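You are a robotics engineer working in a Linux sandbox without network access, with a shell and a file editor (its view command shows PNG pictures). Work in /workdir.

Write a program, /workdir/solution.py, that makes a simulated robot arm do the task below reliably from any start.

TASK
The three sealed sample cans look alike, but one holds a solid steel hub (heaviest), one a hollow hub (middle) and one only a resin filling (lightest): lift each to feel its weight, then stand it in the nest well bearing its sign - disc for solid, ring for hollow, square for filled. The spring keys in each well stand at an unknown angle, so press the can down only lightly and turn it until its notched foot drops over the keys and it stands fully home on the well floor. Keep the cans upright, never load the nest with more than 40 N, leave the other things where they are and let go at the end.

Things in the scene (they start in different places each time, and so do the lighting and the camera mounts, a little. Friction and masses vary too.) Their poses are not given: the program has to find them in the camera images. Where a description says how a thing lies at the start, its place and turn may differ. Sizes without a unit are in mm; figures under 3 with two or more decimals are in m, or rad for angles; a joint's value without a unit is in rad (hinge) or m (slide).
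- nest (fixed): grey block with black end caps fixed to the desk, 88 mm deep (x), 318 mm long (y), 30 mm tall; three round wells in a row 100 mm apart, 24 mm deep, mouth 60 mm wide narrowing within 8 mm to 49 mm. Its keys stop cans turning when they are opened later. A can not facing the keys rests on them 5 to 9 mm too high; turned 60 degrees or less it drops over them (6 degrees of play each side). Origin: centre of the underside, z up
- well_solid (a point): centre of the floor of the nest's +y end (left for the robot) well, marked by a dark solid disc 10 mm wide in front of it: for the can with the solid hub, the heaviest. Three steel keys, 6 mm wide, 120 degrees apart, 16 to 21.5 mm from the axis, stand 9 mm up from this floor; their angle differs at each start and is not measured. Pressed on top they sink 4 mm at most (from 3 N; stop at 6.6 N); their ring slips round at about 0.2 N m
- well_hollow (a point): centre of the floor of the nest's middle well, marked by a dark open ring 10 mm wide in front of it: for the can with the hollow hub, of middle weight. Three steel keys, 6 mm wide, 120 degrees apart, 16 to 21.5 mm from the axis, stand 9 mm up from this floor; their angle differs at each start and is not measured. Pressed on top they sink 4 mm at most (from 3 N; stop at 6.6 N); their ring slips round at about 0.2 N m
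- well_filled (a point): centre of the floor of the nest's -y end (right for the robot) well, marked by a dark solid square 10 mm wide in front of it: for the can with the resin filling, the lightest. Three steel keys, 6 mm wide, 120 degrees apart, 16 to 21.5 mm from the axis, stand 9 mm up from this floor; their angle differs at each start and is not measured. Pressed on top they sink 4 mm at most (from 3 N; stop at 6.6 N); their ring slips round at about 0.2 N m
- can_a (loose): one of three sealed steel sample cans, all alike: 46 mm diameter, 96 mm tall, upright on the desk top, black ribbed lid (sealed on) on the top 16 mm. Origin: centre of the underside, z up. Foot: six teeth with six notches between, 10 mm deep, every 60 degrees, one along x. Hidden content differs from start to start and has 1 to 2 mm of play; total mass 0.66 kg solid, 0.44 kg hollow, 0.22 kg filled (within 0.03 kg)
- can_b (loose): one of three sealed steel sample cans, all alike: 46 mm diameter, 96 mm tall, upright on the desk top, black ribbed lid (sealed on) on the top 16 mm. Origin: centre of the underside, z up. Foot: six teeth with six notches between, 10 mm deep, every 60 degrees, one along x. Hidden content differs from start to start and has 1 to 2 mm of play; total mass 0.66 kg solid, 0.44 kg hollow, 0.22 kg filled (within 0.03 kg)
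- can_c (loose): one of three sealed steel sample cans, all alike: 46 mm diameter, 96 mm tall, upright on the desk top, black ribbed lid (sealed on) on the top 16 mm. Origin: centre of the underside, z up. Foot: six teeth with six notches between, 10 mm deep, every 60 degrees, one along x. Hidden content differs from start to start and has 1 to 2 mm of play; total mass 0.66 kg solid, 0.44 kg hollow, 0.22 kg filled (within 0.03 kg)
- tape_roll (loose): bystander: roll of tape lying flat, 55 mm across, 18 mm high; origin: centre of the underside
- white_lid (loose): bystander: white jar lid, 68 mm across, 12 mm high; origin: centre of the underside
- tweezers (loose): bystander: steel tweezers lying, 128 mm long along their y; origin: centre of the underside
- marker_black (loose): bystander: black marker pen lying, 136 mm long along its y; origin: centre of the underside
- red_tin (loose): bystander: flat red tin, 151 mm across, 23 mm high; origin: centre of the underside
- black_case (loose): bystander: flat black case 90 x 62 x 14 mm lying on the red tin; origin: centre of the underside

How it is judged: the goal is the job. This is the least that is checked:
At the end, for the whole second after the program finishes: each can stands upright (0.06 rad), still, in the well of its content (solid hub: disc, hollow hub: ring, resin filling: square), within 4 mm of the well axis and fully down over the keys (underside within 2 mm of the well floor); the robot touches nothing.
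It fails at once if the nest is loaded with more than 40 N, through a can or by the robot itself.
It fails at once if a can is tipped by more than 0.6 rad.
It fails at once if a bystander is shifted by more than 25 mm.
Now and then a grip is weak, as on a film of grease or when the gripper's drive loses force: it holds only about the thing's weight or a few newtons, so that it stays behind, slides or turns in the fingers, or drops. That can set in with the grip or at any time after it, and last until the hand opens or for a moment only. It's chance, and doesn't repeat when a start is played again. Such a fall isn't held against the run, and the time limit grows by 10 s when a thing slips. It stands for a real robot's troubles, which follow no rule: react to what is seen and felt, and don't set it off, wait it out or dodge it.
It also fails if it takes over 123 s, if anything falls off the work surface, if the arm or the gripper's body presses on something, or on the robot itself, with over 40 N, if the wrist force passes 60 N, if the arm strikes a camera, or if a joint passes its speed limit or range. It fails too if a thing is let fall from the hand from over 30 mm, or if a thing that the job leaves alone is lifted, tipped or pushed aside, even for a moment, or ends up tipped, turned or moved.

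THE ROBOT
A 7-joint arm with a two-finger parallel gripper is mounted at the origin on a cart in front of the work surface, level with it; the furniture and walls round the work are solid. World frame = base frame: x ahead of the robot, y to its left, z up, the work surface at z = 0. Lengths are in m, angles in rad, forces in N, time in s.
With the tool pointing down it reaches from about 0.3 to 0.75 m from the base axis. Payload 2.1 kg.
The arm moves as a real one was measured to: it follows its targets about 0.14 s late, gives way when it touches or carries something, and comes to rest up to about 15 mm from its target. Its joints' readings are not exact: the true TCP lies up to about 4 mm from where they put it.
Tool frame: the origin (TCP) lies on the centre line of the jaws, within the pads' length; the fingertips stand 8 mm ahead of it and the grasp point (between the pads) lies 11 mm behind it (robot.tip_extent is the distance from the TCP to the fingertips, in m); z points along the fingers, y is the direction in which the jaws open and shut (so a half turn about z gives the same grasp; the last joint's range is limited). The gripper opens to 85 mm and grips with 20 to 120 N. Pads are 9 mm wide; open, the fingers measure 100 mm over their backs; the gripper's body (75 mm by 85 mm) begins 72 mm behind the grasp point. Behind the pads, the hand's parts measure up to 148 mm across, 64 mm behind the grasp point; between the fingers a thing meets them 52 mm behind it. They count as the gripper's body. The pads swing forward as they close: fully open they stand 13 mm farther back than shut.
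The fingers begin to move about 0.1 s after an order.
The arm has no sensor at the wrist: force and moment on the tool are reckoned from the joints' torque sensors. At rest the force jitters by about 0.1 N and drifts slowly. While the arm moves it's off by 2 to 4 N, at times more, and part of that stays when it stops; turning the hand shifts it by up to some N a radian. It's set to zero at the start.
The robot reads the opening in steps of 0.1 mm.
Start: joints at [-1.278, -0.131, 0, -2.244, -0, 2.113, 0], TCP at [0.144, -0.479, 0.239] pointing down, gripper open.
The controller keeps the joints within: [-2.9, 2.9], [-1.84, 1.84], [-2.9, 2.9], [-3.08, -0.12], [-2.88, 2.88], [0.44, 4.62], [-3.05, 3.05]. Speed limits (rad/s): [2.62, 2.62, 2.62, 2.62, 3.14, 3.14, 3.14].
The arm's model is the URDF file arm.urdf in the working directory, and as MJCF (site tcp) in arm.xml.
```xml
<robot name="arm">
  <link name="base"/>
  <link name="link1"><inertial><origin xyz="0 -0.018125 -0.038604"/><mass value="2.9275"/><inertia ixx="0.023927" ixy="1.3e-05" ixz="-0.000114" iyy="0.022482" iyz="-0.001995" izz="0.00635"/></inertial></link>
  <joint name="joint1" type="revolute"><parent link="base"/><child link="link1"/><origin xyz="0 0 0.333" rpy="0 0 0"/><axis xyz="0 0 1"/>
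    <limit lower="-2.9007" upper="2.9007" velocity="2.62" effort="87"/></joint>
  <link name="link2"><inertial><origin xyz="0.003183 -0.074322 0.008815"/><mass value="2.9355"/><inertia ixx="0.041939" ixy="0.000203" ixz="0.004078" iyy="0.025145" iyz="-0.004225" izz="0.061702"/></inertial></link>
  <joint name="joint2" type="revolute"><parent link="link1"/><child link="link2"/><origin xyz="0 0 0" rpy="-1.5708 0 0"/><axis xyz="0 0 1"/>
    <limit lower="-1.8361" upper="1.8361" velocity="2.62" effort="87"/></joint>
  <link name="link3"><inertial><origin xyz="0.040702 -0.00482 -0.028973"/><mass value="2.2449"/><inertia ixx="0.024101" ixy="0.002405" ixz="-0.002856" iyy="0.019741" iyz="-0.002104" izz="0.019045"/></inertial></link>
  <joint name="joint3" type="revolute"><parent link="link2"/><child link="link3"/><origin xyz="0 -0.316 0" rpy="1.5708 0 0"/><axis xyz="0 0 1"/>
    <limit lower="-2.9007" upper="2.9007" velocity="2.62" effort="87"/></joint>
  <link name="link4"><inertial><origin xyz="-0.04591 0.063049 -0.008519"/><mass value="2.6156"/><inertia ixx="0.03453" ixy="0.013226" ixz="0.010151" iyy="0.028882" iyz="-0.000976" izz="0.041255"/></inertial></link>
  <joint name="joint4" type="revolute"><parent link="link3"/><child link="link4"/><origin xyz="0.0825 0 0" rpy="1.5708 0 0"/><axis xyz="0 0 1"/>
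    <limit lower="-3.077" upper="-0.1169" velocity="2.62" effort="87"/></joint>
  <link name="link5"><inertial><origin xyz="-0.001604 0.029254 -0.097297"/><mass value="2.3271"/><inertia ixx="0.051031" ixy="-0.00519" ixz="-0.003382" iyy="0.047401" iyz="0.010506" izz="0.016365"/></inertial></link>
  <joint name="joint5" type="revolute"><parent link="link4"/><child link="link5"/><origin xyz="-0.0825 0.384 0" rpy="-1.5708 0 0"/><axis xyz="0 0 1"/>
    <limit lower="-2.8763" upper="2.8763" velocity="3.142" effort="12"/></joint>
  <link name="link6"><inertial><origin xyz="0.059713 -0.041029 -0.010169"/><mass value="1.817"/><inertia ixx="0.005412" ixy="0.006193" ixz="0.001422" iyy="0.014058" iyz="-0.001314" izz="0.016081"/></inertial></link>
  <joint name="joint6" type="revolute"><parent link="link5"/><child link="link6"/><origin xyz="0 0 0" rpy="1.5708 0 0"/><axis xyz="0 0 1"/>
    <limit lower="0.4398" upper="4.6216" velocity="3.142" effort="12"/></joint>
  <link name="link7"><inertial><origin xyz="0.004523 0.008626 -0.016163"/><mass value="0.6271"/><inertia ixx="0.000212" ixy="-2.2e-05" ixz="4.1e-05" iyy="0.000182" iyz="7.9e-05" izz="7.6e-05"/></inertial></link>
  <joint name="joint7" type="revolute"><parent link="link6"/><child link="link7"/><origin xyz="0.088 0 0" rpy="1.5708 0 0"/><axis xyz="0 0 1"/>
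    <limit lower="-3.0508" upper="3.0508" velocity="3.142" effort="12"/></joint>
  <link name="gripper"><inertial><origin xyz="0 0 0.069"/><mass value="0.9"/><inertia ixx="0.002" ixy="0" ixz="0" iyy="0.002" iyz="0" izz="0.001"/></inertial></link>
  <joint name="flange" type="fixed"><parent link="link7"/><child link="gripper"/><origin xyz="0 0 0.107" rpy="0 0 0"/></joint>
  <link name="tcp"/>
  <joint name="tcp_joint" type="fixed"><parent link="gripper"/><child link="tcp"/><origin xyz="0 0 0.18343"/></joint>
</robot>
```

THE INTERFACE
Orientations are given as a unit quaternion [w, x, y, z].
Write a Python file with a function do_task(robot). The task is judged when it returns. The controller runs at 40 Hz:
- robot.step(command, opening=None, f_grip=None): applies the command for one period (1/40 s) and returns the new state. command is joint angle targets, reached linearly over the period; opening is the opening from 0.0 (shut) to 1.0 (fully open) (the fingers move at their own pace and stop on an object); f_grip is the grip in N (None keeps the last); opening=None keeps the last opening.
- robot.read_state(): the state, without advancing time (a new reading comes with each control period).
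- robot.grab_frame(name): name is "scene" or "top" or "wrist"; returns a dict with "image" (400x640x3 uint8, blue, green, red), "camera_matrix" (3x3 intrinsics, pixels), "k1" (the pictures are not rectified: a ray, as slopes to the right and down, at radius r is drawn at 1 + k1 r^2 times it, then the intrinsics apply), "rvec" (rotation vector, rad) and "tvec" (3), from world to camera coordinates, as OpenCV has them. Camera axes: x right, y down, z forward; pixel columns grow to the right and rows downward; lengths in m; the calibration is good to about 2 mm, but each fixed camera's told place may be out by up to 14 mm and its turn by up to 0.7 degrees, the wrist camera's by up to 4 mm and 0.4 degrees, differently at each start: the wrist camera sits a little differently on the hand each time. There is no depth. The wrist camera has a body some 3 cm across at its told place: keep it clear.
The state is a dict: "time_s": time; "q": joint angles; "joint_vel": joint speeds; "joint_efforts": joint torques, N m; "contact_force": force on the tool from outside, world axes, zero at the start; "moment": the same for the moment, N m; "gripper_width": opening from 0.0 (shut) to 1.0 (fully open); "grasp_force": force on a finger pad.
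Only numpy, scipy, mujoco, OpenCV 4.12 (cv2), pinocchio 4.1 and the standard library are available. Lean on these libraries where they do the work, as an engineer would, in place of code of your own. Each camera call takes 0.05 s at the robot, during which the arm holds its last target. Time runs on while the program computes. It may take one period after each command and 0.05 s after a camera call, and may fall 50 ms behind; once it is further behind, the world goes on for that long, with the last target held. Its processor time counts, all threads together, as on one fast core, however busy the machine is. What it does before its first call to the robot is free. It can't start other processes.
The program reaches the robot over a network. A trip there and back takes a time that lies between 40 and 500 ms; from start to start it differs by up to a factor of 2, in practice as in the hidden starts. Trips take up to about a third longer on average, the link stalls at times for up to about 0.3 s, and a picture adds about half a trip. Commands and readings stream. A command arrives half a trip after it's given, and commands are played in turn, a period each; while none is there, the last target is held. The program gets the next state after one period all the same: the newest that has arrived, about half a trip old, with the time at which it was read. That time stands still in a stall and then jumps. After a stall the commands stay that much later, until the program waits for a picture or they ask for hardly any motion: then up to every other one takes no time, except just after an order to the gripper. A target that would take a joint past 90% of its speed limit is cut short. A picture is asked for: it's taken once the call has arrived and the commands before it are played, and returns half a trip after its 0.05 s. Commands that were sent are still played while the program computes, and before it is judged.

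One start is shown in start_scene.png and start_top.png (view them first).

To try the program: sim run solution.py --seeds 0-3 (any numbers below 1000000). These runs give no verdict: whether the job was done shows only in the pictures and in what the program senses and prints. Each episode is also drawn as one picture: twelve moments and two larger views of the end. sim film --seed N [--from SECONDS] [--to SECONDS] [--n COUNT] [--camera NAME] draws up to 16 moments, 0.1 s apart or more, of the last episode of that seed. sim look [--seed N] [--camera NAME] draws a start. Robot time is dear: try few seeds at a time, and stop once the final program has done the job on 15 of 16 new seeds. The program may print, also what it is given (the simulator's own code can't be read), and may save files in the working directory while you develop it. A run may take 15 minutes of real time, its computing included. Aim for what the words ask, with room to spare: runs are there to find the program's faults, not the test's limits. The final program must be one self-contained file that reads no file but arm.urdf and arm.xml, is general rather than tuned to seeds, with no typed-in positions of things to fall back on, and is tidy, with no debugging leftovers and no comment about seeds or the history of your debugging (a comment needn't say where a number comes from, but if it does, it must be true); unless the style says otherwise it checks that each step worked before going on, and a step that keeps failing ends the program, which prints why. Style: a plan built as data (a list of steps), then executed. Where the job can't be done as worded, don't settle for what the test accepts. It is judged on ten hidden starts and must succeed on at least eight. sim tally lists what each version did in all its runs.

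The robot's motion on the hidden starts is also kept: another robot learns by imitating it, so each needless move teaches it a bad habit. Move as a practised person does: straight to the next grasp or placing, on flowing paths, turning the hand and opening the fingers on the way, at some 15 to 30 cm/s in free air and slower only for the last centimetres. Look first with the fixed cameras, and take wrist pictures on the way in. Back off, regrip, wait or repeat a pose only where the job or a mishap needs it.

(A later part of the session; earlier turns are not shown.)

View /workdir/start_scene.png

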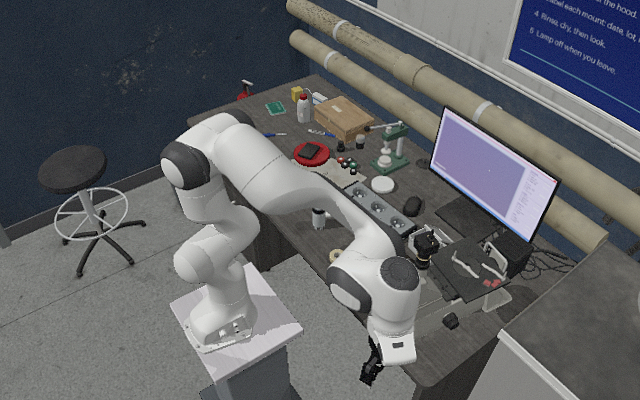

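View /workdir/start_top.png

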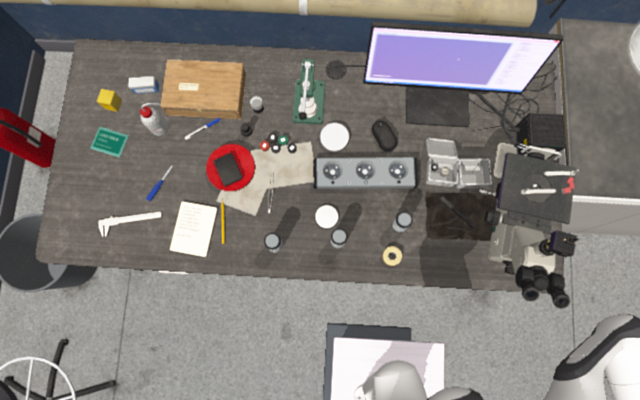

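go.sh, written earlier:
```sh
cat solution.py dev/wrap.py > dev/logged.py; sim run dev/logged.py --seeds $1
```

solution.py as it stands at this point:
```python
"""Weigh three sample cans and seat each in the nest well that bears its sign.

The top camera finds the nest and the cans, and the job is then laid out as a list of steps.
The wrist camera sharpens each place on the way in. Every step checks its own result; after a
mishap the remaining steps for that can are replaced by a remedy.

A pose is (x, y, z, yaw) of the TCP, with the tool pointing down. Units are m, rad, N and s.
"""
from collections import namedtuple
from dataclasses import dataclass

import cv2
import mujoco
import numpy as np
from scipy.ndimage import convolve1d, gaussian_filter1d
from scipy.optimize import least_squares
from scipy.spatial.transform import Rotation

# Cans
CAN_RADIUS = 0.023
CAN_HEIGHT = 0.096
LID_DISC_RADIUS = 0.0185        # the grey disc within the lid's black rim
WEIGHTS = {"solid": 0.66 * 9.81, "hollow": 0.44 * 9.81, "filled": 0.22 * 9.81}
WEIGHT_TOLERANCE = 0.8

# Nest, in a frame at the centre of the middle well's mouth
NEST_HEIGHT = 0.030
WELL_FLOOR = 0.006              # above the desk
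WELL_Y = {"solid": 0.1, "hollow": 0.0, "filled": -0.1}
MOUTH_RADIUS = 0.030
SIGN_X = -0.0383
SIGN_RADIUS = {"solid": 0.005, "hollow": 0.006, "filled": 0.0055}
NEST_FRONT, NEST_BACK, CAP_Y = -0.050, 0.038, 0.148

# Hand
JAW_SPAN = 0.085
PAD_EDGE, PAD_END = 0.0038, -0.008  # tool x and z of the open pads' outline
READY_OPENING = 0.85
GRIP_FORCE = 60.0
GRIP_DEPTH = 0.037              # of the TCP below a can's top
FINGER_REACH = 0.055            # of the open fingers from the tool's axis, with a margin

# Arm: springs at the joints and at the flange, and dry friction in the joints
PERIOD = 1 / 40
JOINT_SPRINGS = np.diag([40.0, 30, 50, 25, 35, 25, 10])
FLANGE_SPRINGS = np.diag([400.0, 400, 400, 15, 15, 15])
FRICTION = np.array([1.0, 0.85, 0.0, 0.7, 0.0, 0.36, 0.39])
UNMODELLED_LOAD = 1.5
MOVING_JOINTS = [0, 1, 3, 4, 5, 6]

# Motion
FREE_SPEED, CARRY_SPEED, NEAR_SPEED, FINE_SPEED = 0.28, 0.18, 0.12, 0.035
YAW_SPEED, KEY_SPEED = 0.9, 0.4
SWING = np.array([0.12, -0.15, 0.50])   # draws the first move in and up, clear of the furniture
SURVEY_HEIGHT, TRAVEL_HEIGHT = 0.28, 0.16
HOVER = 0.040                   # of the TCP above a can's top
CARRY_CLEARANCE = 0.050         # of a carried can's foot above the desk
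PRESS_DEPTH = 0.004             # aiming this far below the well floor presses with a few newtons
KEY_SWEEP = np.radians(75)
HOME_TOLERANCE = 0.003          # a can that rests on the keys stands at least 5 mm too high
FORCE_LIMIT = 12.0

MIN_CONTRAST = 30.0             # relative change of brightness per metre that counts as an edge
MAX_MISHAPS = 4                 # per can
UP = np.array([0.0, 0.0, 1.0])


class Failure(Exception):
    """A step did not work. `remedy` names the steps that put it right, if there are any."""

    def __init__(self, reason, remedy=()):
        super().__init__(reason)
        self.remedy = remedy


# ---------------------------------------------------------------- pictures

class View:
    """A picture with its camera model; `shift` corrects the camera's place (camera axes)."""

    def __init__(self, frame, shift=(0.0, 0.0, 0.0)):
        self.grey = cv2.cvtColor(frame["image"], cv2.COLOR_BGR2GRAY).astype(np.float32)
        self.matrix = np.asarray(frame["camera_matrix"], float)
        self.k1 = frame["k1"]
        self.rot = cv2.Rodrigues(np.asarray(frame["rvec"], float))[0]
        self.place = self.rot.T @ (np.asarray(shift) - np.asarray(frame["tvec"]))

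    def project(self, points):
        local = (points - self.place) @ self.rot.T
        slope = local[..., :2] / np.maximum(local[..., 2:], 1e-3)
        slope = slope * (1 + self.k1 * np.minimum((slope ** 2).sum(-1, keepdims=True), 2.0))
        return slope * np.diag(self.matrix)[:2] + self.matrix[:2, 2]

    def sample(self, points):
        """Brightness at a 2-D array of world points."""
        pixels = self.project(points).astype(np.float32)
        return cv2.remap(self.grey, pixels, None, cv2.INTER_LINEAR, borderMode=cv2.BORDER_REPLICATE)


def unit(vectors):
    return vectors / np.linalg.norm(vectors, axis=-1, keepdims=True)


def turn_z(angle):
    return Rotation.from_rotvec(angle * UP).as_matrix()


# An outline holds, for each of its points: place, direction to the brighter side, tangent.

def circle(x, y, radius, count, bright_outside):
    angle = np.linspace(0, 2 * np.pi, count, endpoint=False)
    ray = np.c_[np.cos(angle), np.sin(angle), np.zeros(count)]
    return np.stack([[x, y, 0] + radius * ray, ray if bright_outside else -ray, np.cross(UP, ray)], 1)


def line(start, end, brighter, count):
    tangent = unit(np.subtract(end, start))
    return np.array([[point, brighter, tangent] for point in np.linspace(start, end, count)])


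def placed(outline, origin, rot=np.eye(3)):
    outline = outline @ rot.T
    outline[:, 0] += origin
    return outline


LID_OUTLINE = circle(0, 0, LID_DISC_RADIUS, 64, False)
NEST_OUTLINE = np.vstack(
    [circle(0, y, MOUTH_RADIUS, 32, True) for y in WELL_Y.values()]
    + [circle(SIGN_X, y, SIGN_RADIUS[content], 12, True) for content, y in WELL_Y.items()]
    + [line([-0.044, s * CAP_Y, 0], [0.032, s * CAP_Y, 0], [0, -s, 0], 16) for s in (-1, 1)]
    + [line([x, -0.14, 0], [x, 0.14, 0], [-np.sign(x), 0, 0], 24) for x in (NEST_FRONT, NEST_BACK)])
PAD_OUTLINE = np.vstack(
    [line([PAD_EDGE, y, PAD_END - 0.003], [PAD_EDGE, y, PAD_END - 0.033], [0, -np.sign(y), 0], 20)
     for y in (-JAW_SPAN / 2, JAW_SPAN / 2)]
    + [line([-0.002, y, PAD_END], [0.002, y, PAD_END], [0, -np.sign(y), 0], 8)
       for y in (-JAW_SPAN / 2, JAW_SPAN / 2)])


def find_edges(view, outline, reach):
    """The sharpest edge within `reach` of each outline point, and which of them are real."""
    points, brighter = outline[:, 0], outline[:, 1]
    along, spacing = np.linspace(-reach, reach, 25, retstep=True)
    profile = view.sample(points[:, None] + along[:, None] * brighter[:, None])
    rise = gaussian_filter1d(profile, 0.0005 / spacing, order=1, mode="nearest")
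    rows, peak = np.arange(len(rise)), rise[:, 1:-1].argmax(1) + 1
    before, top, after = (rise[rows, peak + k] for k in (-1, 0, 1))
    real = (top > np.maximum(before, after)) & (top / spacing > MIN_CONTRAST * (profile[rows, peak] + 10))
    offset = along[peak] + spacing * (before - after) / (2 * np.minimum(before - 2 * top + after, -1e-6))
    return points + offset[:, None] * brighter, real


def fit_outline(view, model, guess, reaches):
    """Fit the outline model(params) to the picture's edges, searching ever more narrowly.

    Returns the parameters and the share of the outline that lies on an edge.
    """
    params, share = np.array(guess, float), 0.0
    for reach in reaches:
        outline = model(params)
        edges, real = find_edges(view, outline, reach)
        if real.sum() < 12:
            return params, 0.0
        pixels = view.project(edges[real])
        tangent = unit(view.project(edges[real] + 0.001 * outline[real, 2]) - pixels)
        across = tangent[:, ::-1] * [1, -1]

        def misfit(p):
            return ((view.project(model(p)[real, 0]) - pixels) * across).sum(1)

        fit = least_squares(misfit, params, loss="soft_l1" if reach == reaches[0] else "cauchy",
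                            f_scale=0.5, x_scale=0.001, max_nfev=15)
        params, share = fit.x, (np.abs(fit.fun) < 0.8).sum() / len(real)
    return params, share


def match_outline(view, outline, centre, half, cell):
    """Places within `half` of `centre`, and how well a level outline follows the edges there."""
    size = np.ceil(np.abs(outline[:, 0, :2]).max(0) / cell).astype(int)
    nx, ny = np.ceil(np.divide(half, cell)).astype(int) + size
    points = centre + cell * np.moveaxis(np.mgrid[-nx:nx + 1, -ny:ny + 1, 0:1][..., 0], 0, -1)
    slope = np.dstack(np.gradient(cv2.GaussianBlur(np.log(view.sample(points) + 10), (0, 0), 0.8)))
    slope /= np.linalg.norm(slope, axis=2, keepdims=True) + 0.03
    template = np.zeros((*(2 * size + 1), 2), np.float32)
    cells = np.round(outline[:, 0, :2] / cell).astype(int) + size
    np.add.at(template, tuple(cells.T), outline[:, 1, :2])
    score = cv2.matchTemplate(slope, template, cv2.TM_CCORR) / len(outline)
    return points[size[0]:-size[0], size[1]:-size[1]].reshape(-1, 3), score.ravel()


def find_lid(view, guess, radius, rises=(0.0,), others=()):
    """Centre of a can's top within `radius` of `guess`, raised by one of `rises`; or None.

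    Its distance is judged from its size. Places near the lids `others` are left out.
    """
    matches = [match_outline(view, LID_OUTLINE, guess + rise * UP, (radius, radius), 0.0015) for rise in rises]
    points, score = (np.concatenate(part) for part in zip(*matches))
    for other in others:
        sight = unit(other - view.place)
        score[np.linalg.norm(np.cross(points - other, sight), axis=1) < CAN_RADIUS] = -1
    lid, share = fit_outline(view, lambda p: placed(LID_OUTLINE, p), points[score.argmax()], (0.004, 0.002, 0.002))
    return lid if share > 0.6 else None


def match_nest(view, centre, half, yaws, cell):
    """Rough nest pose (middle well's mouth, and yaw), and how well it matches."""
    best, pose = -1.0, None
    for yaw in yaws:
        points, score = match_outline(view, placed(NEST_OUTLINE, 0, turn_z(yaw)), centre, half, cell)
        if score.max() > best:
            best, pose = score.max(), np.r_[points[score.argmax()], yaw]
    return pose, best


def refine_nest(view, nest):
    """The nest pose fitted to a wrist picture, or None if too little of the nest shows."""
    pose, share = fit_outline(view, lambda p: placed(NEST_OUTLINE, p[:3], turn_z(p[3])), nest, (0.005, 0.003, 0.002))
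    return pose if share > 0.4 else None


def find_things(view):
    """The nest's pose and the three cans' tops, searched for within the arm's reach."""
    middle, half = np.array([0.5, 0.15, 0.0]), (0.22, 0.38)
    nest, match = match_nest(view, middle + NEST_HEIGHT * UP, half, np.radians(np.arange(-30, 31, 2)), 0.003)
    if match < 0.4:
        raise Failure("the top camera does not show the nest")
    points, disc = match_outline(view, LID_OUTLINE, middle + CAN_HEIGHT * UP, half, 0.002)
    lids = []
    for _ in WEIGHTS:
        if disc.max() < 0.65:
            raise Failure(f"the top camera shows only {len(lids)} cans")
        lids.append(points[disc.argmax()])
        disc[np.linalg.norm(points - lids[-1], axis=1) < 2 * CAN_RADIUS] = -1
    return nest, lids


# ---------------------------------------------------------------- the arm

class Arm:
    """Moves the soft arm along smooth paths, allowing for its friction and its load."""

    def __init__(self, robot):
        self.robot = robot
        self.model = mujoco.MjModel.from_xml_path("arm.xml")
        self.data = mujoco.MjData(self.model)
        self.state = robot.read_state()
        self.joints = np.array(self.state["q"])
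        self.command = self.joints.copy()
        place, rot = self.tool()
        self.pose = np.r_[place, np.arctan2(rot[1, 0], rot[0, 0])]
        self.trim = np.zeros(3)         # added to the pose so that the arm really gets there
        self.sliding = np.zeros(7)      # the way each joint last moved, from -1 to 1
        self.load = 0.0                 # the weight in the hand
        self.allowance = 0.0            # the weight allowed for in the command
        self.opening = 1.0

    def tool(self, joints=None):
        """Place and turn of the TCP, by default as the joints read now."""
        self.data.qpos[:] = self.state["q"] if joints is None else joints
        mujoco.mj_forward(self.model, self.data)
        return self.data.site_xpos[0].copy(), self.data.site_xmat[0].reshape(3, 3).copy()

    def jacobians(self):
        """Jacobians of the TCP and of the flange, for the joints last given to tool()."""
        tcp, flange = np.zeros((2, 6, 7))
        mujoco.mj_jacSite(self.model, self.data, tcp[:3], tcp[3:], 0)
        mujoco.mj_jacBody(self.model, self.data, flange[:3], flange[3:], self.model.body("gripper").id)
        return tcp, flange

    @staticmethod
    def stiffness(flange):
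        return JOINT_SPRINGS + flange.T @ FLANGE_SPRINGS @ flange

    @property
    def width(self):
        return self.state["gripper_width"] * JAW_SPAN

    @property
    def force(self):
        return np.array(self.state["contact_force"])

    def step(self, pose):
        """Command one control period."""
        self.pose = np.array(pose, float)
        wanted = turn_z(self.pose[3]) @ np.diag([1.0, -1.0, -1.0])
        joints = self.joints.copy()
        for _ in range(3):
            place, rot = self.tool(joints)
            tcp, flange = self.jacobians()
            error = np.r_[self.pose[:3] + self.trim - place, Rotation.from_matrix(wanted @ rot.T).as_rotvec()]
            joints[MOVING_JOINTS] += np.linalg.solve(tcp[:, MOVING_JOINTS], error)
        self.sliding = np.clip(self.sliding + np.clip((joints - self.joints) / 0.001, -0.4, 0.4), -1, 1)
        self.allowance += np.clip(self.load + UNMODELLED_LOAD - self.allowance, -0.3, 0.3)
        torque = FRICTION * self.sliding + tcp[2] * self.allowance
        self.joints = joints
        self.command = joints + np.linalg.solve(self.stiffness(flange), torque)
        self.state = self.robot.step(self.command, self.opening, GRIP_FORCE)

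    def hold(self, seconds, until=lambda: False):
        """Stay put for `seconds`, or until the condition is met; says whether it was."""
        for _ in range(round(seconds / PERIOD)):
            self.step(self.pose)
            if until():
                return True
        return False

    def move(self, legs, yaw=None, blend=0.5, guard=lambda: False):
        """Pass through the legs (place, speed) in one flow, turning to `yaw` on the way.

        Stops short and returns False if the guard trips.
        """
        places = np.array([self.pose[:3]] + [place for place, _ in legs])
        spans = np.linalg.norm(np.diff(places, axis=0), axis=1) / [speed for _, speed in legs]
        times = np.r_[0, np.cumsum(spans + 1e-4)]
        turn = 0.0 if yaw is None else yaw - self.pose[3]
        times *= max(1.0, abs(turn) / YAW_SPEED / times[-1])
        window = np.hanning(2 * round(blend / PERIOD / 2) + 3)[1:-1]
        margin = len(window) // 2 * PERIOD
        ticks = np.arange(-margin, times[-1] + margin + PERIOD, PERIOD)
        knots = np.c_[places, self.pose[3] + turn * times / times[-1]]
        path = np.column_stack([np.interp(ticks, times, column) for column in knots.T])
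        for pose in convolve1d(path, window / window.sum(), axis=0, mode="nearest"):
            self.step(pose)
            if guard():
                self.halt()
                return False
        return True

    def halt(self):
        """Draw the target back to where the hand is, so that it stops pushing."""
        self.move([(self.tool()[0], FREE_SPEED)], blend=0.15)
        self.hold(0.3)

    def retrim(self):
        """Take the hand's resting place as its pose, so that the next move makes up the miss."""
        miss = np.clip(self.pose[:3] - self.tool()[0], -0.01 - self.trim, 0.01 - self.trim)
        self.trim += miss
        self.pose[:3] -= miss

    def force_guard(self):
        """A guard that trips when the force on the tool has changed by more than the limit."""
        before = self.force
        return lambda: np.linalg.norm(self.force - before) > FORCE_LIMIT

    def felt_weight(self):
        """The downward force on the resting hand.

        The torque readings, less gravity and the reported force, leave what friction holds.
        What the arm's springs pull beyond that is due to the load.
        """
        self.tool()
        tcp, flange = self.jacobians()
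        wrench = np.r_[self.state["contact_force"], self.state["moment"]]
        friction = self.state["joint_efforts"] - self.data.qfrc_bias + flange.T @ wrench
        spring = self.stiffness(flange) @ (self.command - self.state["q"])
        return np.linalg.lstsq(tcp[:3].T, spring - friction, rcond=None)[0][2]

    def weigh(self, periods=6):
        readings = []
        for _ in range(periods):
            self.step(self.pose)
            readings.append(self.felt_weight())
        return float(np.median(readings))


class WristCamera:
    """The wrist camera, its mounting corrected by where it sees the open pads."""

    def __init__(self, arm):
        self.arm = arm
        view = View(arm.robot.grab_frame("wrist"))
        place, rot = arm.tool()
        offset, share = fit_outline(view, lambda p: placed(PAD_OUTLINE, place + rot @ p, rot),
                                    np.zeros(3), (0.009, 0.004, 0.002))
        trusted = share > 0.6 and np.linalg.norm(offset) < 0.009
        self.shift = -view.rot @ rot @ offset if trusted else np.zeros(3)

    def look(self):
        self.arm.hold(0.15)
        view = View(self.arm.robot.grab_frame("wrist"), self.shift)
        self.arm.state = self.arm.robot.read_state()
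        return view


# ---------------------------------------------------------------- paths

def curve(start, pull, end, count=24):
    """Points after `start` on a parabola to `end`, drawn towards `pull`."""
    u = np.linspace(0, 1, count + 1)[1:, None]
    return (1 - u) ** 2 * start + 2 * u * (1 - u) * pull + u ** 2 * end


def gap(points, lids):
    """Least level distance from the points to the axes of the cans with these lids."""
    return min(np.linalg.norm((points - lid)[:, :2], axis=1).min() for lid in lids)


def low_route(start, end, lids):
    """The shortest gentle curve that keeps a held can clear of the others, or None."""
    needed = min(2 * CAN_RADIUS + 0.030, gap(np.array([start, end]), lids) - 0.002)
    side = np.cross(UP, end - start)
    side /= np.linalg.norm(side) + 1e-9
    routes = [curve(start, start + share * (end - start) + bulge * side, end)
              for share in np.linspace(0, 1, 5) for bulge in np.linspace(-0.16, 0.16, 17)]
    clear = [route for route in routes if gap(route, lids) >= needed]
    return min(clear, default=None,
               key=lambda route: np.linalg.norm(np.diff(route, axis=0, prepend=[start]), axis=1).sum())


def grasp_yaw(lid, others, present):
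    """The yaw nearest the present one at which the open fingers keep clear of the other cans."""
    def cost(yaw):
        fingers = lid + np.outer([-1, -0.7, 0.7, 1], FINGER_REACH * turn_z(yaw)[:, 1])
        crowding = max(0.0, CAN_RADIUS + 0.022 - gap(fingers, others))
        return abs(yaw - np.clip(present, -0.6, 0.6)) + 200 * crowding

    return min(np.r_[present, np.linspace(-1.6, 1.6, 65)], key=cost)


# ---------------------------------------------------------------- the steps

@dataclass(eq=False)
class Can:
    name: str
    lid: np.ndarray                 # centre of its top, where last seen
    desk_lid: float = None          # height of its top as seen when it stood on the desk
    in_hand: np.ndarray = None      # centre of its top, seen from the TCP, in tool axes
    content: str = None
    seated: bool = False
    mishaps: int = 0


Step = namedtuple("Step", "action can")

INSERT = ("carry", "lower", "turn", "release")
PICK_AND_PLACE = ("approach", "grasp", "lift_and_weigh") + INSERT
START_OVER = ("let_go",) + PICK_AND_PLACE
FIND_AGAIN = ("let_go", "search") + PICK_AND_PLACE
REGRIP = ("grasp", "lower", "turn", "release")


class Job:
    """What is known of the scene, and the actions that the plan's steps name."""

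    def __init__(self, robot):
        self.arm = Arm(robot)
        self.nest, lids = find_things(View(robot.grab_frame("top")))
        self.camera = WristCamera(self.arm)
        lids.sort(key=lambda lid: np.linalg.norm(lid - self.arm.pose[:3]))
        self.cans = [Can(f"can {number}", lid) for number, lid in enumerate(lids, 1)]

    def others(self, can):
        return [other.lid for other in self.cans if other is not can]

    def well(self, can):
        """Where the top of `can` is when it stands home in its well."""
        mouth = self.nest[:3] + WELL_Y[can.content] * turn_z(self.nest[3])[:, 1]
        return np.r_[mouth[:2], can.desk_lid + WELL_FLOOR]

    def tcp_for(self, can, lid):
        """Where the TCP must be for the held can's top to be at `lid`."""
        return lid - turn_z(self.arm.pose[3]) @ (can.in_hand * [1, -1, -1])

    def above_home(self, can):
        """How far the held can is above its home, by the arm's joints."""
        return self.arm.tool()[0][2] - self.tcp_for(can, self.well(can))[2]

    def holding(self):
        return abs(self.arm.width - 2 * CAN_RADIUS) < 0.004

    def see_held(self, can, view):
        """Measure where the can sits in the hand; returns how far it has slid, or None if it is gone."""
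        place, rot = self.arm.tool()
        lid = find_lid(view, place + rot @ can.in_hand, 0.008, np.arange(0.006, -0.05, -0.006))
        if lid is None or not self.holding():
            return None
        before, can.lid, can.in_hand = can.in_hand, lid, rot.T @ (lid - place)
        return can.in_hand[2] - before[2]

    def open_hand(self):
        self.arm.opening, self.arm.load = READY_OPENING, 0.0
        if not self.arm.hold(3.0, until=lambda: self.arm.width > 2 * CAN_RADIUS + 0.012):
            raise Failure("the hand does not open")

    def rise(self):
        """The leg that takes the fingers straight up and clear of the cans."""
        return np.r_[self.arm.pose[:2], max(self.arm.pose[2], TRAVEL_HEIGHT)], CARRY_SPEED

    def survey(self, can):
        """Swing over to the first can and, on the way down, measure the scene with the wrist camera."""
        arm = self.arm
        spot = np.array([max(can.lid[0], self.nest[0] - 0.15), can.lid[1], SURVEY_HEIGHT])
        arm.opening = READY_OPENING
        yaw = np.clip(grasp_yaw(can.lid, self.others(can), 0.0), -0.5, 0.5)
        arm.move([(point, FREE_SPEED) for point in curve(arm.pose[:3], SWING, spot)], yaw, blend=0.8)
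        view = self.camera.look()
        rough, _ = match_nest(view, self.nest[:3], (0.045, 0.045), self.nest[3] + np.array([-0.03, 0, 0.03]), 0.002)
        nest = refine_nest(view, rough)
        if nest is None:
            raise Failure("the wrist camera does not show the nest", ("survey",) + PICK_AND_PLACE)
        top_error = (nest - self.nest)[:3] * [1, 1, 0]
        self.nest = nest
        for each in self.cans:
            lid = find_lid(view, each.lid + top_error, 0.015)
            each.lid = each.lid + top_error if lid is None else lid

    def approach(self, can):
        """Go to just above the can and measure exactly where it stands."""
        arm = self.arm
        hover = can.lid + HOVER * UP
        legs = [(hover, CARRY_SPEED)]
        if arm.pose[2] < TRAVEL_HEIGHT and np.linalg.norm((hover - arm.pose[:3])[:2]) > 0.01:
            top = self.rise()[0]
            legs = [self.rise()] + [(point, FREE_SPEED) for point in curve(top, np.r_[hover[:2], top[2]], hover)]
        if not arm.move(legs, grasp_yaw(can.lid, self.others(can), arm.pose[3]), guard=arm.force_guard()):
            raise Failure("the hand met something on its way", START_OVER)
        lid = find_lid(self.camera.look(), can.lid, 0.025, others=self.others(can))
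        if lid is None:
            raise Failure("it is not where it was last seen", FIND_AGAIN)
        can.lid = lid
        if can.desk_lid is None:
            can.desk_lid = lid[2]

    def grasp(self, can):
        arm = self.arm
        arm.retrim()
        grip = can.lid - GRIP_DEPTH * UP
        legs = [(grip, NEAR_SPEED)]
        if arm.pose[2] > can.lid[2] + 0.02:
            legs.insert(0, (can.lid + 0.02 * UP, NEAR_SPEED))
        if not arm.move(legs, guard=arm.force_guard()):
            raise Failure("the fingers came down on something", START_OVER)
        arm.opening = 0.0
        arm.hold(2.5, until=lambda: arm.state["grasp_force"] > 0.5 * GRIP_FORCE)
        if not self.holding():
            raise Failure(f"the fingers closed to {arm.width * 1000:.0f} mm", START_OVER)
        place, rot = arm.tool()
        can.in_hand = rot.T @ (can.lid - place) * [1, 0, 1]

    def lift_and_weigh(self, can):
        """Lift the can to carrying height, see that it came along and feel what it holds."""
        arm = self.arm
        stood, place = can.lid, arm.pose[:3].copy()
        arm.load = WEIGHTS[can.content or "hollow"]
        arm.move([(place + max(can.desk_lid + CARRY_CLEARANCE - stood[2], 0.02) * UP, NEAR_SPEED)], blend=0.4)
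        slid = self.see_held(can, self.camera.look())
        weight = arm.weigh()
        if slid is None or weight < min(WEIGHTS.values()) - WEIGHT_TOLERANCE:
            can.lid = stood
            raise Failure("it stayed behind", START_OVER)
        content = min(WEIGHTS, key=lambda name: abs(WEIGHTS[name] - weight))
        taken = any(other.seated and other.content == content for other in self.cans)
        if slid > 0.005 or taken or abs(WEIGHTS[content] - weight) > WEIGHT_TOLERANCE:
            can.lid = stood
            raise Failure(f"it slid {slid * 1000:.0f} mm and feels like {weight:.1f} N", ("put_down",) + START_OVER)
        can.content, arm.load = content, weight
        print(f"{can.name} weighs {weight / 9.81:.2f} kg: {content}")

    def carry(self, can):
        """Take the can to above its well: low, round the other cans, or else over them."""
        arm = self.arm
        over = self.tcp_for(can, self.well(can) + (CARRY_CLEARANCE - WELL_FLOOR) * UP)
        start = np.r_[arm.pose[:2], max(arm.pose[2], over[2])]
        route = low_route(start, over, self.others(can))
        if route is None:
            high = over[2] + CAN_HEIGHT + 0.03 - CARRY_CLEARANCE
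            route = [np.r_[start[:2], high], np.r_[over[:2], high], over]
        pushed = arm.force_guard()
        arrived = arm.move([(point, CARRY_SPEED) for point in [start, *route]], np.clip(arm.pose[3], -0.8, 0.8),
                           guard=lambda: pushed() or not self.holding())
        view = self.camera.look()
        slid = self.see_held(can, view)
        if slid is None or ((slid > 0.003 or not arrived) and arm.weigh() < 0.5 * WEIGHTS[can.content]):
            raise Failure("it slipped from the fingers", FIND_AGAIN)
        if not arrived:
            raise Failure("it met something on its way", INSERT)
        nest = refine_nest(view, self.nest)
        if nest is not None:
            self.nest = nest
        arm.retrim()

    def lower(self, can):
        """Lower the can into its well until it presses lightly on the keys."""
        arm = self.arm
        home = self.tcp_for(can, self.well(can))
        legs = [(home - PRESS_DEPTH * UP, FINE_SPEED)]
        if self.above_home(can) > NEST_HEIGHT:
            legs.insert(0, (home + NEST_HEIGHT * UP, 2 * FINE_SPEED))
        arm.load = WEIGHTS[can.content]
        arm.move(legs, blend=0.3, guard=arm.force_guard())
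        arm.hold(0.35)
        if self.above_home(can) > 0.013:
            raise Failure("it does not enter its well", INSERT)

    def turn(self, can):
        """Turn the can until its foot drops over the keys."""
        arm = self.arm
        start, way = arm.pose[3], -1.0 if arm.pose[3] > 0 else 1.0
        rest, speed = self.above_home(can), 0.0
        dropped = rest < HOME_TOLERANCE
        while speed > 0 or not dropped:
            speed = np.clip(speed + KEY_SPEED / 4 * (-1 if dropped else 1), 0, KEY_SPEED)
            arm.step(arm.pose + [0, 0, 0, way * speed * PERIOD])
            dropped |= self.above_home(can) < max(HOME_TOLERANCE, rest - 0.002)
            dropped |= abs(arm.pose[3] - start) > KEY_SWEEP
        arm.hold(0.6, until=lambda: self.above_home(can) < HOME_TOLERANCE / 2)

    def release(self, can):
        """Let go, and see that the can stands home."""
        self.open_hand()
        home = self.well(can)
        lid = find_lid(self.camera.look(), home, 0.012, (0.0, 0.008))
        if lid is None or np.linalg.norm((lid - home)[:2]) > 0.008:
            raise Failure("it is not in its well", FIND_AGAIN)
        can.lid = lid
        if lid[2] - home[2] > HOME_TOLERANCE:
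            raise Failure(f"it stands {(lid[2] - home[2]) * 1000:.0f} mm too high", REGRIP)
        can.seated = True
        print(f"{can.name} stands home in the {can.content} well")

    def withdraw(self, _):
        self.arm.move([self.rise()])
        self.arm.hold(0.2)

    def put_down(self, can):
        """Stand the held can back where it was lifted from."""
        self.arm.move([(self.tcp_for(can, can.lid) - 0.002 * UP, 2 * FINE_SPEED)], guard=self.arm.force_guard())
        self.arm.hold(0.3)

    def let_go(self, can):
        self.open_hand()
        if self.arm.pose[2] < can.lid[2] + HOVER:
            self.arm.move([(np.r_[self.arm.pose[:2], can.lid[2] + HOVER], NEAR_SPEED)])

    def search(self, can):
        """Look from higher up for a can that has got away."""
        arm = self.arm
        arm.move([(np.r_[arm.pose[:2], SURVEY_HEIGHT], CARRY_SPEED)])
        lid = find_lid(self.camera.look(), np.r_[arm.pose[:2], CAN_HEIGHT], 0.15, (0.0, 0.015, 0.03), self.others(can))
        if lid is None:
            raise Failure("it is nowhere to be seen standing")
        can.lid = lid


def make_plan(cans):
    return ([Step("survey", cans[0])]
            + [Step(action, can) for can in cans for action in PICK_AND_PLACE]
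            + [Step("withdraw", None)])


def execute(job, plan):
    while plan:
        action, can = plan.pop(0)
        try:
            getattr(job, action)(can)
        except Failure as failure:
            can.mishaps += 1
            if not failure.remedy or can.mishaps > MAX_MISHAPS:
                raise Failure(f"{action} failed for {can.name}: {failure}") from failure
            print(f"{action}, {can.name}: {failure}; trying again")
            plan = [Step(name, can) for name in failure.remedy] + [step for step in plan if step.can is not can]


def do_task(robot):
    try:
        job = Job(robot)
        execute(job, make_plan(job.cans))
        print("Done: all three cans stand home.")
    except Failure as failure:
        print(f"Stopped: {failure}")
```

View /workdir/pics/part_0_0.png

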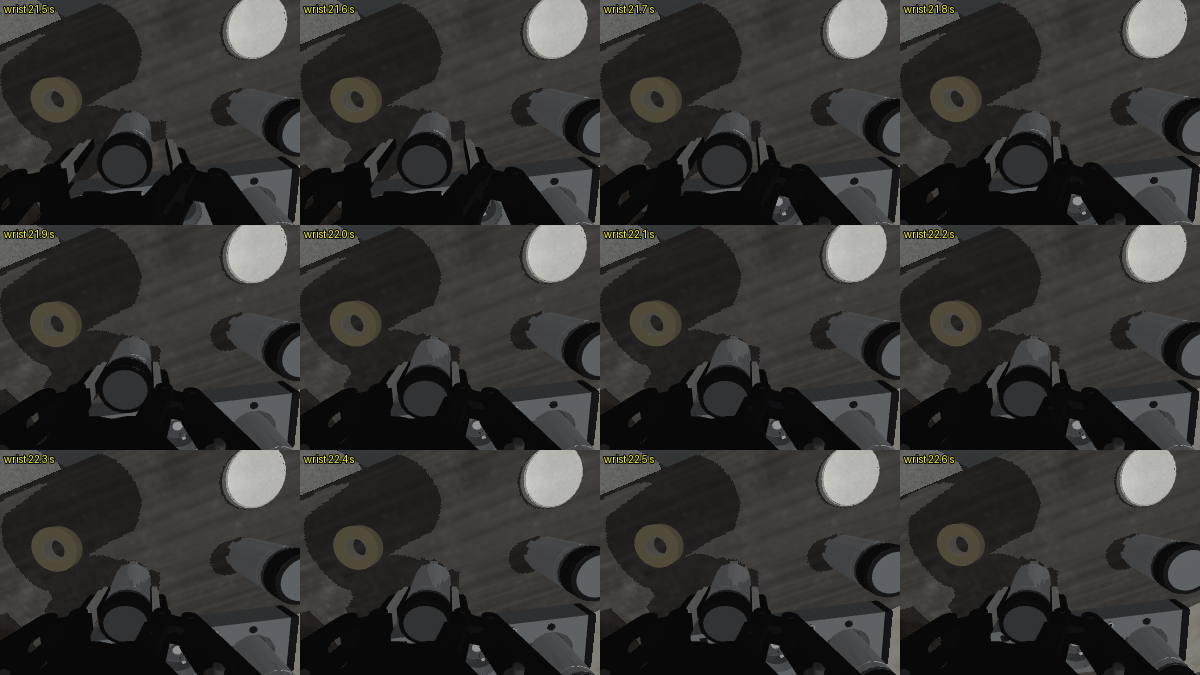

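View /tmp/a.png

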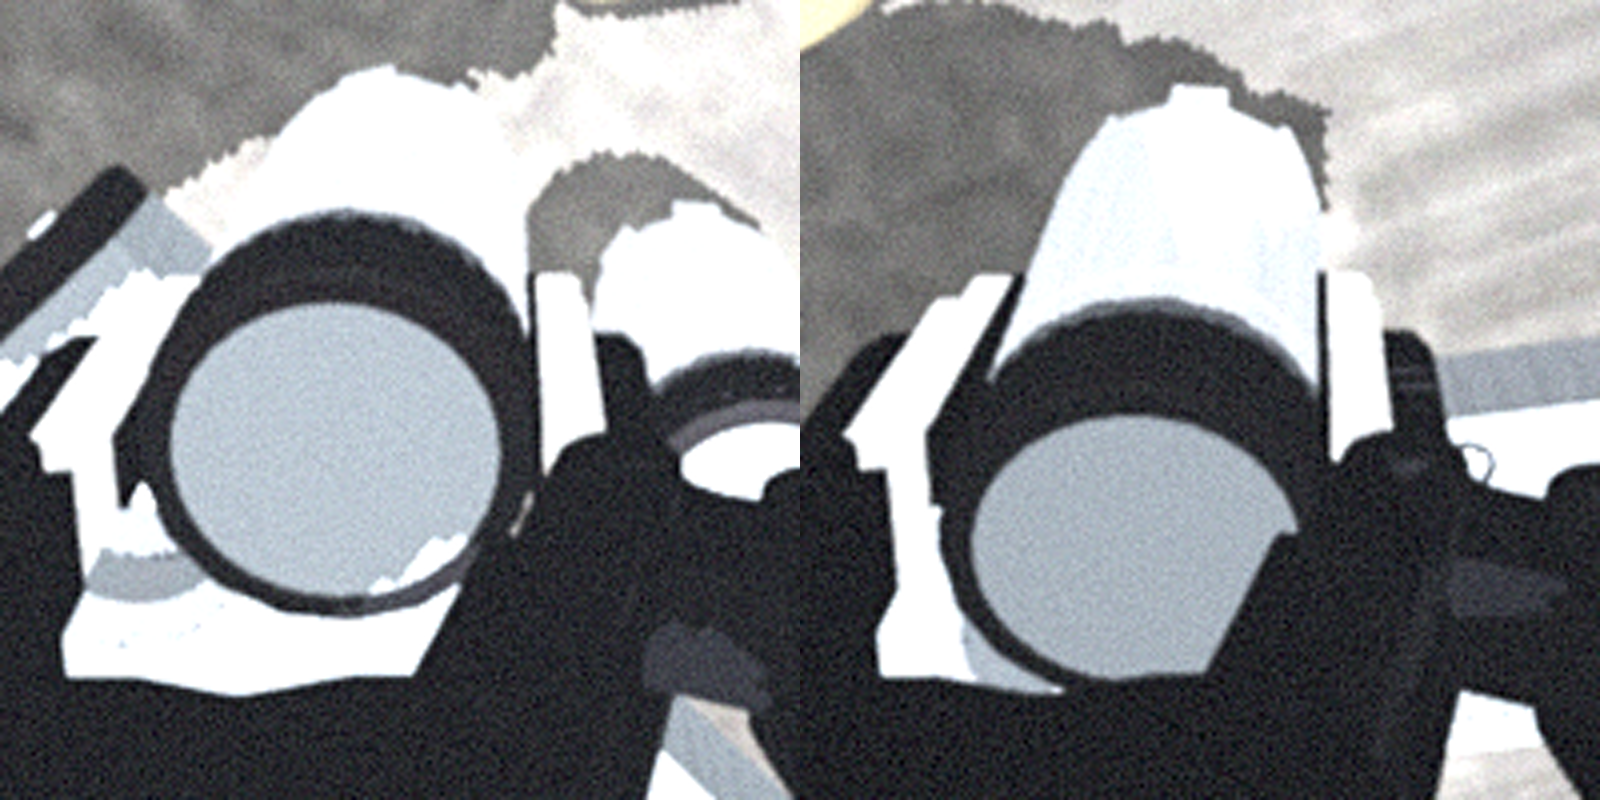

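```bash
cd /workdir; python - <<'E'
s=open('solution.py').read()
def rep(a,b):
    global s
    assert s.count(a)==1,a
    s=s.replace(a,b)
def between(a,b,new):
    global s
    i=s.index(a);j=s.index(b,i);s=s[:i]+new+s[j:]
rep('GRIP_FORCE = 60.0','GRIP_FORCE = 30.0')
rep('UNMODELLED_LOAD = 1.5\n','UNMODELLED_LOAD = 1.5\nLEAD = 0.08                     # commands run this far ahead, to make up part of the lag\n')
rep('YAW_SPEED, KEY_SPEED = 0.9, 0.4','YAW_SPEED, KEY_SPEED = 0.9, 0.3')
rep('PRESS_DEPTH = 0.004             # aiming this far below the well floor presses with a few newtons\n','PUSH_HOME = 0.004               # aiming this far below the well floor presses with a few newtons\nEASE_BACK = np.radians(4)       # takes the side load off the keys once they have caught\n')
rep('''        self.joints = joints
        self.command = joints + np.linalg.solve(self.stiffness(flange), torque)
''','''        lead = (joints - self.joints) * LEAD / PERIOD
        self.command = joints + lead + np.linalg.solve(self.stiffness(flange), torque)
        self.joints = joints
''')
between('        self.shift = -view.rot','# ---------------------------------------------------------------- paths','''        self.shift = -view.rot @ rot @ offset if trusted else np.zeros(3)
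        self.tcp = view.rot @ (place - view.place) - self.shift
        self.tool_axes = view.rot @ rot

    def look(self):
        self.arm.hold(0.15)
        view = View(self.arm.robot.grab_frame("wrist"), self.shift)
        self.arm.state = self.arm.robot.read_state()
        return view

    def tool(self, view):
        """Place and turn of the TCP when the picture was taken."""
        return view.place + view.rot.T @ self.tcp, view.rot.T @ self.tool_axes


''')
between('@dataclass(eq=False)','class Job:','''@dataclass(eq=False)
class Can:
    name: str
    lid: np.ndarray                 # centre of its top, where last seen
    desk_lid: np.ndarray = None     # the same where it first stood on the desk
    in_hand: np.ndarray = None      # centre of its top, seen from the TCP, in tool axes
    content: str = None
    seated: bool = False
    mishaps: int = 0


Step = namedtuple("Step", "action can")

SEAT = ("lower", "turn", "release")
PICK_AND_PLACE = ("approach", "grasp", "lift_and_weigh", "carry") + SEAT
START_OVER = ("put_back", "let_go") + PICK_AND_PLACE
FIND_AGAIN = ("search",) + PICK_AND_PLACE
REGRIP = ("open_hand", "grasp") + SEAT


''')
rep('can.desk_lid + WELL_FLOOR','can.desk_lid[2] + WELL_FLOOR')
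between('    def holding(self):','    def rise(self):','''    def grip_guard(self):
        """A guard that trips when the fingers close further, as they do when the can moves in them."""
        width = self.arm.width
        return lambda: self.arm.width < width - 0.002

    def see_held(self, can, view):
        """Measure where the can sits in the hand; says whether it is still as it was grasped."""
        place, rot = self.camera.tool(view)
        lid = find_lid(view, place + rot @ can.in_hand, 0.008, np.arange(0.006, -0.05, -0.006))
        if lid is None:
            return False
        before, can.lid, can.in_hand = can.in_hand, lid, rot.T @ (lid - place)
        return abs(can.in_hand[0] - before[0]) < 0.003 and can.in_hand[2] - before[2] < 0.008

    def take_to(self, can, over, guard):
        """Take the held can to the TCP place `over`: low, round the other cans, or else over them."""
        arm = self.arm
        start = np.r_[arm.pose[:2], max(arm.pose[2], over[2])]
        route = low_route(start, over, self.others(can))
        if route is None:
            high = over[2] + CAN_HEIGHT + 0.03 - CARRY_CLEARANCE
            route = [np.r_[start[:2], high], np.r_[over[:2], high], over]
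        legs = [(point, CARRY_SPEED) for point in [start, *route]]
        return arm.move(legs, np.clip(arm.pose[3], -0.8, 0.8), guard=guard)

''')
rep('raise Failure("it is not where it was last seen", FIND_AGAIN)','raise Failure("it is not where it was last seen", FIND_AGAIN)')
rep('can.desk_lid = lid[2]','can.desk_lid = lid')
between('        arm.opening = 0.0\n','    def search(self, can):','''        arm.opening = 0.0
        arm.hold(2.5, until=lambda: arm.state["grasp_force"] > 0.8 * GRIP_FORCE)
        place, rot = arm.tool()
        can.in_hand = rot.T @ (can.lid - place) * [1, 0, 1]
        if abs(arm.width - 2 * CAN_RADIUS) > 0.004:
            raise Failure(f"the fingers closed to {arm.width * 1000:.0f} mm", ("let_go",) + PICK_AND_PLACE)

    def lift_and_weigh(self, can):
        """Lift the can to carrying height, see that it came along and feel what it holds."""
        arm = self.arm
        arm.load = WEIGHTS[can.content or "hollow"]
        lift = max(can.desk_lid[2] + CARRY_CLEARANCE - can.lid[2], 0.02)
        lifted = arm.move([(arm.pose[:3] + lift * UP, NEAR_SPEED)], blend=0.4, guard=self.grip_guard())
        if not (lifted and self.see_held(can, self.camera.look())):
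            raise Failure("it slipped in the fingers", START_OVER)
        weight = arm.weigh()
        content = min(WEIGHTS, key=lambda name: abs(WEIGHTS[name] - weight))
        taken = any(other.seated and other.content == content for other in self.cans)
        if taken or abs(WEIGHTS[content] - weight) > WEIGHT_TOLERANCE:
            raise Failure(f"{weight / 9.81:.2f} kg fits none of the empty wells", START_OVER)
        can.content, arm.load = content, weight
        print(f"{can.name} weighs {weight / 9.81:.2f} kg: {content}")

    def carry(self, can):
        """Take the can to above its well, and look at both before going in."""
        pushed, slipped = self.arm.force_guard(), self.grip_guard()
        over = self.tcp_for(can, self.well(can) + (CARRY_CLEARANCE - WELL_FLOOR) * UP)
        arrived = self.take_to(can, over, lambda: pushed() or slipped())
        view = self.camera.look()
        if not (self.see_held(can, view) and arrived):
            raise Failure("it slipped in the fingers or met something", START_OVER)
        nest = refine_nest(view, self.nest)
        if nest is not None:
            self.nest = nest
        self.arm.retrim()

    def lower(self, can):
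        """Lower the can into its well. Aiming at the floor leaves a light pressure on the keys."""
        arm = self.arm
        home = self.tcp_for(can, self.well(can))
        legs = [(home, FINE_SPEED)]
        if self.above_home(can) > NEST_HEIGHT:
            legs.insert(0, (home + NEST_HEIGHT * UP, 2 * FINE_SPEED))
        arm.load = WEIGHTS[can.content]
        arm.move(legs, blend=0.3, guard=arm.force_guard())
        arm.hold(0.3)
        if self.above_home(can) > 0.013:
            raise Failure("it does not enter its well", ("carry",) + SEAT)

    def turn(self, can):
        """Turn the can until it starts to sink over the keys, then ease back and let it go home."""
        arm = self.arm
        aim, start = arm.pose[:3].copy(), arm.pose[3]
        way = -1.0 if start > 0 else 1.0
        while self.above_home(can) > HOME_TOLERANCE:
            if abs(arm.pose[3] - start) > KEY_SWEEP:
                raise Failure("it does not drop over the keys", REGRIP)
            heights = [self.above_home(can)]
            while abs(arm.pose[3] - start) < KEY_SWEEP + 2 * EASE_BACK and max(heights[-20:]) - heights[-1] < 0.001:
                speed = KEY_SPEED * min(1.0, len(heights) / 6)
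                arm.step(np.r_[aim, arm.pose[3] + way * speed * PERIOD])
                heights.append(self.above_home(can))
            arm.move([(aim - PUSH_HOME * UP, FINE_SPEED)], arm.pose[3] - way * EASE_BACK, blend=0.25)
            arm.hold(0.5, until=lambda: self.above_home(can) < HOME_TOLERANCE / 2)

    def open_hand(self, _):
        self.arm.opening, self.arm.load = READY_OPENING, 0.0
        if not self.arm.hold(3.0, until=lambda: self.arm.width > 2 * CAN_RADIUS + 0.012):
            raise Failure("the hand does not open")

    def release(self, can):
        """Let go, and see that the can stands home."""
        self.open_hand(can)
        home = self.well(can)
        lid = find_lid(self.camera.look(), home, 0.012, (0.0, 0.008))
        if lid is None or np.linalg.norm((lid - home)[:2]) > 0.008:
            raise Failure("it is not in its well", FIND_AGAIN)
        can.lid = lid
        if lid[2] - home[2] > HOME_TOLERANCE:
            raise Failure(f"it stands {(lid[2] - home[2]) * 1000:.0f} mm too high", REGRIP)
        can.seated = True
        print(f"{can.name} stands home in the {can.content} well")

    def withdraw(self, _):
        self.arm.move([self.rise()])
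        self.arm.hold(0.2)

    def put_back(self, can):
        """If the can still hangs in the hand, stand it on the desk where it came from."""
        arm = self.arm
        arm.hold(0.2)
        weight = arm.weigh()
        if can.in_hand is None or weight < min(WEIGHTS.values()) / 2:
            return
        arm.load = weight
        spot = np.r_[can.desk_lid[:2], self.tcp_for(can, can.desk_lid)[2]]
        if np.linalg.norm((spot - arm.pose[:3])[:2]) > 0.01:
            self.take_to(can, spot + CARRY_CLEARANCE * UP, arm.force_guard())
        arm.move([(np.r_[arm.pose[:2], spot[2] - 0.008], 2 * FINE_SPEED)], guard=arm.force_guard())
        arm.hold(0.3)
        can.lid = can.desk_lid

    def let_go(self, can):
        """Open the hand and lift it clear of the can."""
        self.open_hand(can)
        can.in_hand = None
        if self.arm.pose[2] < can.lid[2] + HOVER:
            self.arm.move([(np.r_[self.arm.pose[:2], can.lid[2] + HOVER], NEAR_SPEED)])

''')
open('solution.py','w').write(s)
E
sed -i 's/put_down/put_back/' dev/wrap.py; sh dev/go.sh 0-1
```

```text
seed 0: ran (43.91 s, 0.3 s of it while the program computed)
  peaks (forces smoothed over 0.04 s; joint_speed as a share of its limit): {'wrist_N': 7.76, 'joint_speed': 0.39}
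  printed:
      [4.6] survey err[ 5.   1.1 -3.4] yaw0.50 nest[ 591.   105.1   31.3 -225.5] shift[-2.3 -1.7  0.3]
      [6.4] approach err[ 0.9  1.  -5.2] yaw0.65 lid[456.    9.3  98.2] trim[0. 0. 0.]
      [8.0] grasp err[-0.3  0.2  1.4] yaw0.65 inhand[  0.2   0.  -35.6] w44.8
    can 1 weighs 0.64 kg: solid
      [9.4] lift_and_weigh err[2.5 0.1 6.2] yaw0.65 inhand[  0.1  -0.1 -35.4] w44.7
      [11.9] carry err[0. 0. 0.] yaw0.65 inhand[  0.   -0.  -35.3] w44.7 nest[ 591.1  102.4   32.9 -220.4]
      [13.7] lower err[ 1.7 -1.6  7.3] yaw0.65 above7.3 F-4.8
      [15.7] turn err[ 0.7 -0.4  5.1] yaw0.33 above1.1 F-2.0
    can 1 stands home in the solid well
      [16.6] release err[ 1.6 -0.5  3. ] yaw0.33 lid[614.2 198.8 104.8] trim[-0.8 -1.8  1.5] off[ 1.3 -1.1  0.5]
      [18.8] approach err[ 0.5 -4.1  0.2] yaw0.33 lid[458.9  84.1  98.3] trim[-0.8 -1.8  1.5]
      [20.5] grasp err[-0.8  2.7 -2.5] yaw0.33 inhand[ -0.    0.  -39.5] w44.9
    can 2 weighs 0.20 kg: filled
      [22.0] lift_and_weigh err[5.2 3.9 9.2] yaw0.33 inhand[ -0.2  -0.2 -40.2] w44.9
      [23.9] carry err[0. 0. 0.] yaw0.33 inhand[ -0.1  -0.2 -39.9] w44.9 nest[ 591.9  102.6   31.6 -223. ]
      [25.5] lower err[0.4 0.2 7.8] yaw0.33 above7.8 F-4.3
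      [28.4] turn err[0.7 1.5 5.3] yaw-0.24 above1.3 F-1.4
    can 2 stands home in the filled well
      [29.6] release err[-0.2  1.4  2.4] yaw-0.24 lid[569.8   5.1 104.4] trim[-1.8  2.4  1.9] off[0.1 0.1 0.1]
      [32.1] approach err[-1.6  6.1  1.2] yaw-0.24 lid[480.3 228.2  98.3] trim[-1.8  2.4  1.9]
      [33.8] grasp err[ 2.7 -3.6 -2.8] yaw-0.24 inhand[ -3.2  -0.  -39.9] w44.9
    can 3 weighs 0.43 kg: hollow
      [35.3] lift_and_weigh err[ 4.5 -2.6  5. ] yaw-0.24 inhand[ -1.7   0.4 -39.6] w44.9
      [37.2] carry err[0. 0. 0.] yaw-0.24 inhand[ -1.7   0.3 -39.7] w44.9 nest[ 590.8  102.1   32.2 -223.2]
      [38.9] lower err[0.7 1.1 5.9] yaw-0.24 above5.9 F-5.0
      [40.3] turn err[ 1.2 -0.3  5.3] yaw-0.08 above1.3 F-1.9
    can 3 stands home in the hollow well
      [41.1] release err[0.1 1.5 1.6] yaw-0.08 lid[591.6 103.5 104.6] trim[-1.7  2.4  1.3] off[0.9 1.4 0.3]
    Done: all three cans stand home.
    data/r_3901556433.pkl
seed 1: ran (52.78 s, 0.32 s of it while the program computed)
  peaks (forces smoothed over 0.04 s; joint_speed as a share of its limit): {'wrist_N': 7.99, 'joint_speed': 0.37}
  printed:
      [4.7] survey err[ 5.1  1.2 -3.4] yaw0.00 nest[579.1 174.9  33.6 185. ] shift[ 1.6 -1.  -0.1]
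      [6.5] approach err[ 1.   1.  -5.7] yaw0.00 lid[477.5 -10.3  98.1] trim[0. 0. 0.]
      [8.2] grasp err[-0.5  0.   1.9] yaw0.00 inhand[  0.5   0.  -35.1] w44.7
    can 1 weighs 0.65 kg: solid
      [9.8] lift_and_weigh err[ 2.1 -0.1  6.1] yaw0.00 inhand[  1.3   0.1 -34.8] w44.7
      [12.5] carry err[0. 0. 0.] yaw0.00 inhand[  1.2   0.2 -34.9] w44.7 nest[579.7 170.9  32.5 188.5]
      [14.3] lower err[ 2.4 -1.9  7.2] yaw0.00 above7.2 F-4.7
      [17.6] turn err[ 1.4 -1.2  5.1] yaw0.68 above1.1 F-1.9
    can 1 stands home in the solid well
      [18.5] release err[ 2.  -0.9  2.3] yaw0.68 lid[562.8 267.8 104.6] trim[-0.5 -1.6  1.3] off[ 1.9 -1.3  0.4]
      [21.1] approach err[ 1.3 -5.  -0.8] yaw0.60 lid[416.2  36.8  97.8] trim[-0.5 -1.6  1.3]
      [22.8] grasp err[-1.   4.2 -1.2] yaw0.60 inhand[ -1.4   0.  -38.1] w45.2
    can 2 weighs 0.21 kg: filled
      [24.3] lift_and_weigh err[5.2 4.8 9.7] yaw0.60 inhand[ -2.4  -0.3 -39.4] w45.0
      [26.4] carry err[0. 0. 0.] yaw0.60 inhand[ -2.3  -0.3 -39. ] w45.0 nest[580.9 172.   32.6 186.8]
      [28.1] lower err[0.1 0.5 7.5] yaw0.60 above7.5 F-5.2
      [32.1] turn err[ 1.4 -0.1  5.7] yaw-0.26 above1.7 F-6.1
    can 2 stands home in the filled well
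      [33.1] release err[-0.1 -0.3  2.5] yaw-0.26 lid[598.5  73.2 104.4] trim[-2.  -0.5  2.2] off[-0.9 -0.5  0.7]
      [35.7] approach err[-1.1  3.8 -0.7] yaw-0.26 lid[413.  282.7  98.1] trim[-2.  -0.5  2.2]
      [37.5] grasp err[ 2.5 -4.3 -0. ] yaw-0.26 inhand[ -3.2  -0.  -37. ] w44.8
    can 3 weighs 0.43 kg: hollow
      [39.0] lift_and_weigh err[ 4.  -3.   7.1] yaw-0.26 inhand[ -0.6   0.6 -36.4] w44.8
      [41.2] carry err[0. 0. 0.] yaw-0.26 inhand[ -0.6   0.6 -36.4] w44.8 nest[580.1 171.4  32.3 187.8]
      [42.9] lower err[ 0.8  0.2 14.5] yaw-0.26 above14.5 F-7.1
    lower, can 3: it does not enter its well; trying again
      [44.2] carry err[0. 0. 0.] yaw-0.26 inhand[ -0.7   0.6 -36.5] w44.8 nest[580.  171.3  32.3 187.5]
      [46.0] lower err[-0.8 -1.4  5.9] yaw-0.26 above5.9 F-5.3
      [49.0] turn err[ 0.9 -1.6  4.7] yaw0.39 above0.7 F-2.9
    can 3 stands home in the hollow well
      [50.0] release err[-1.7 -1.5 -3. ] yaw0.39 lid[579.4 171.6 104.5] trim[-4.2  0.  -2.9] off[-0.6  0.3  0.4]
    Done: all three cans stand home.
    data/r_3909383726.pkl
seed 0 drawn, picture: /workdir/pics/film_7_0.png
seed 1 drawn, picture: /workdir/pics/film_7_1.png
2 run
```

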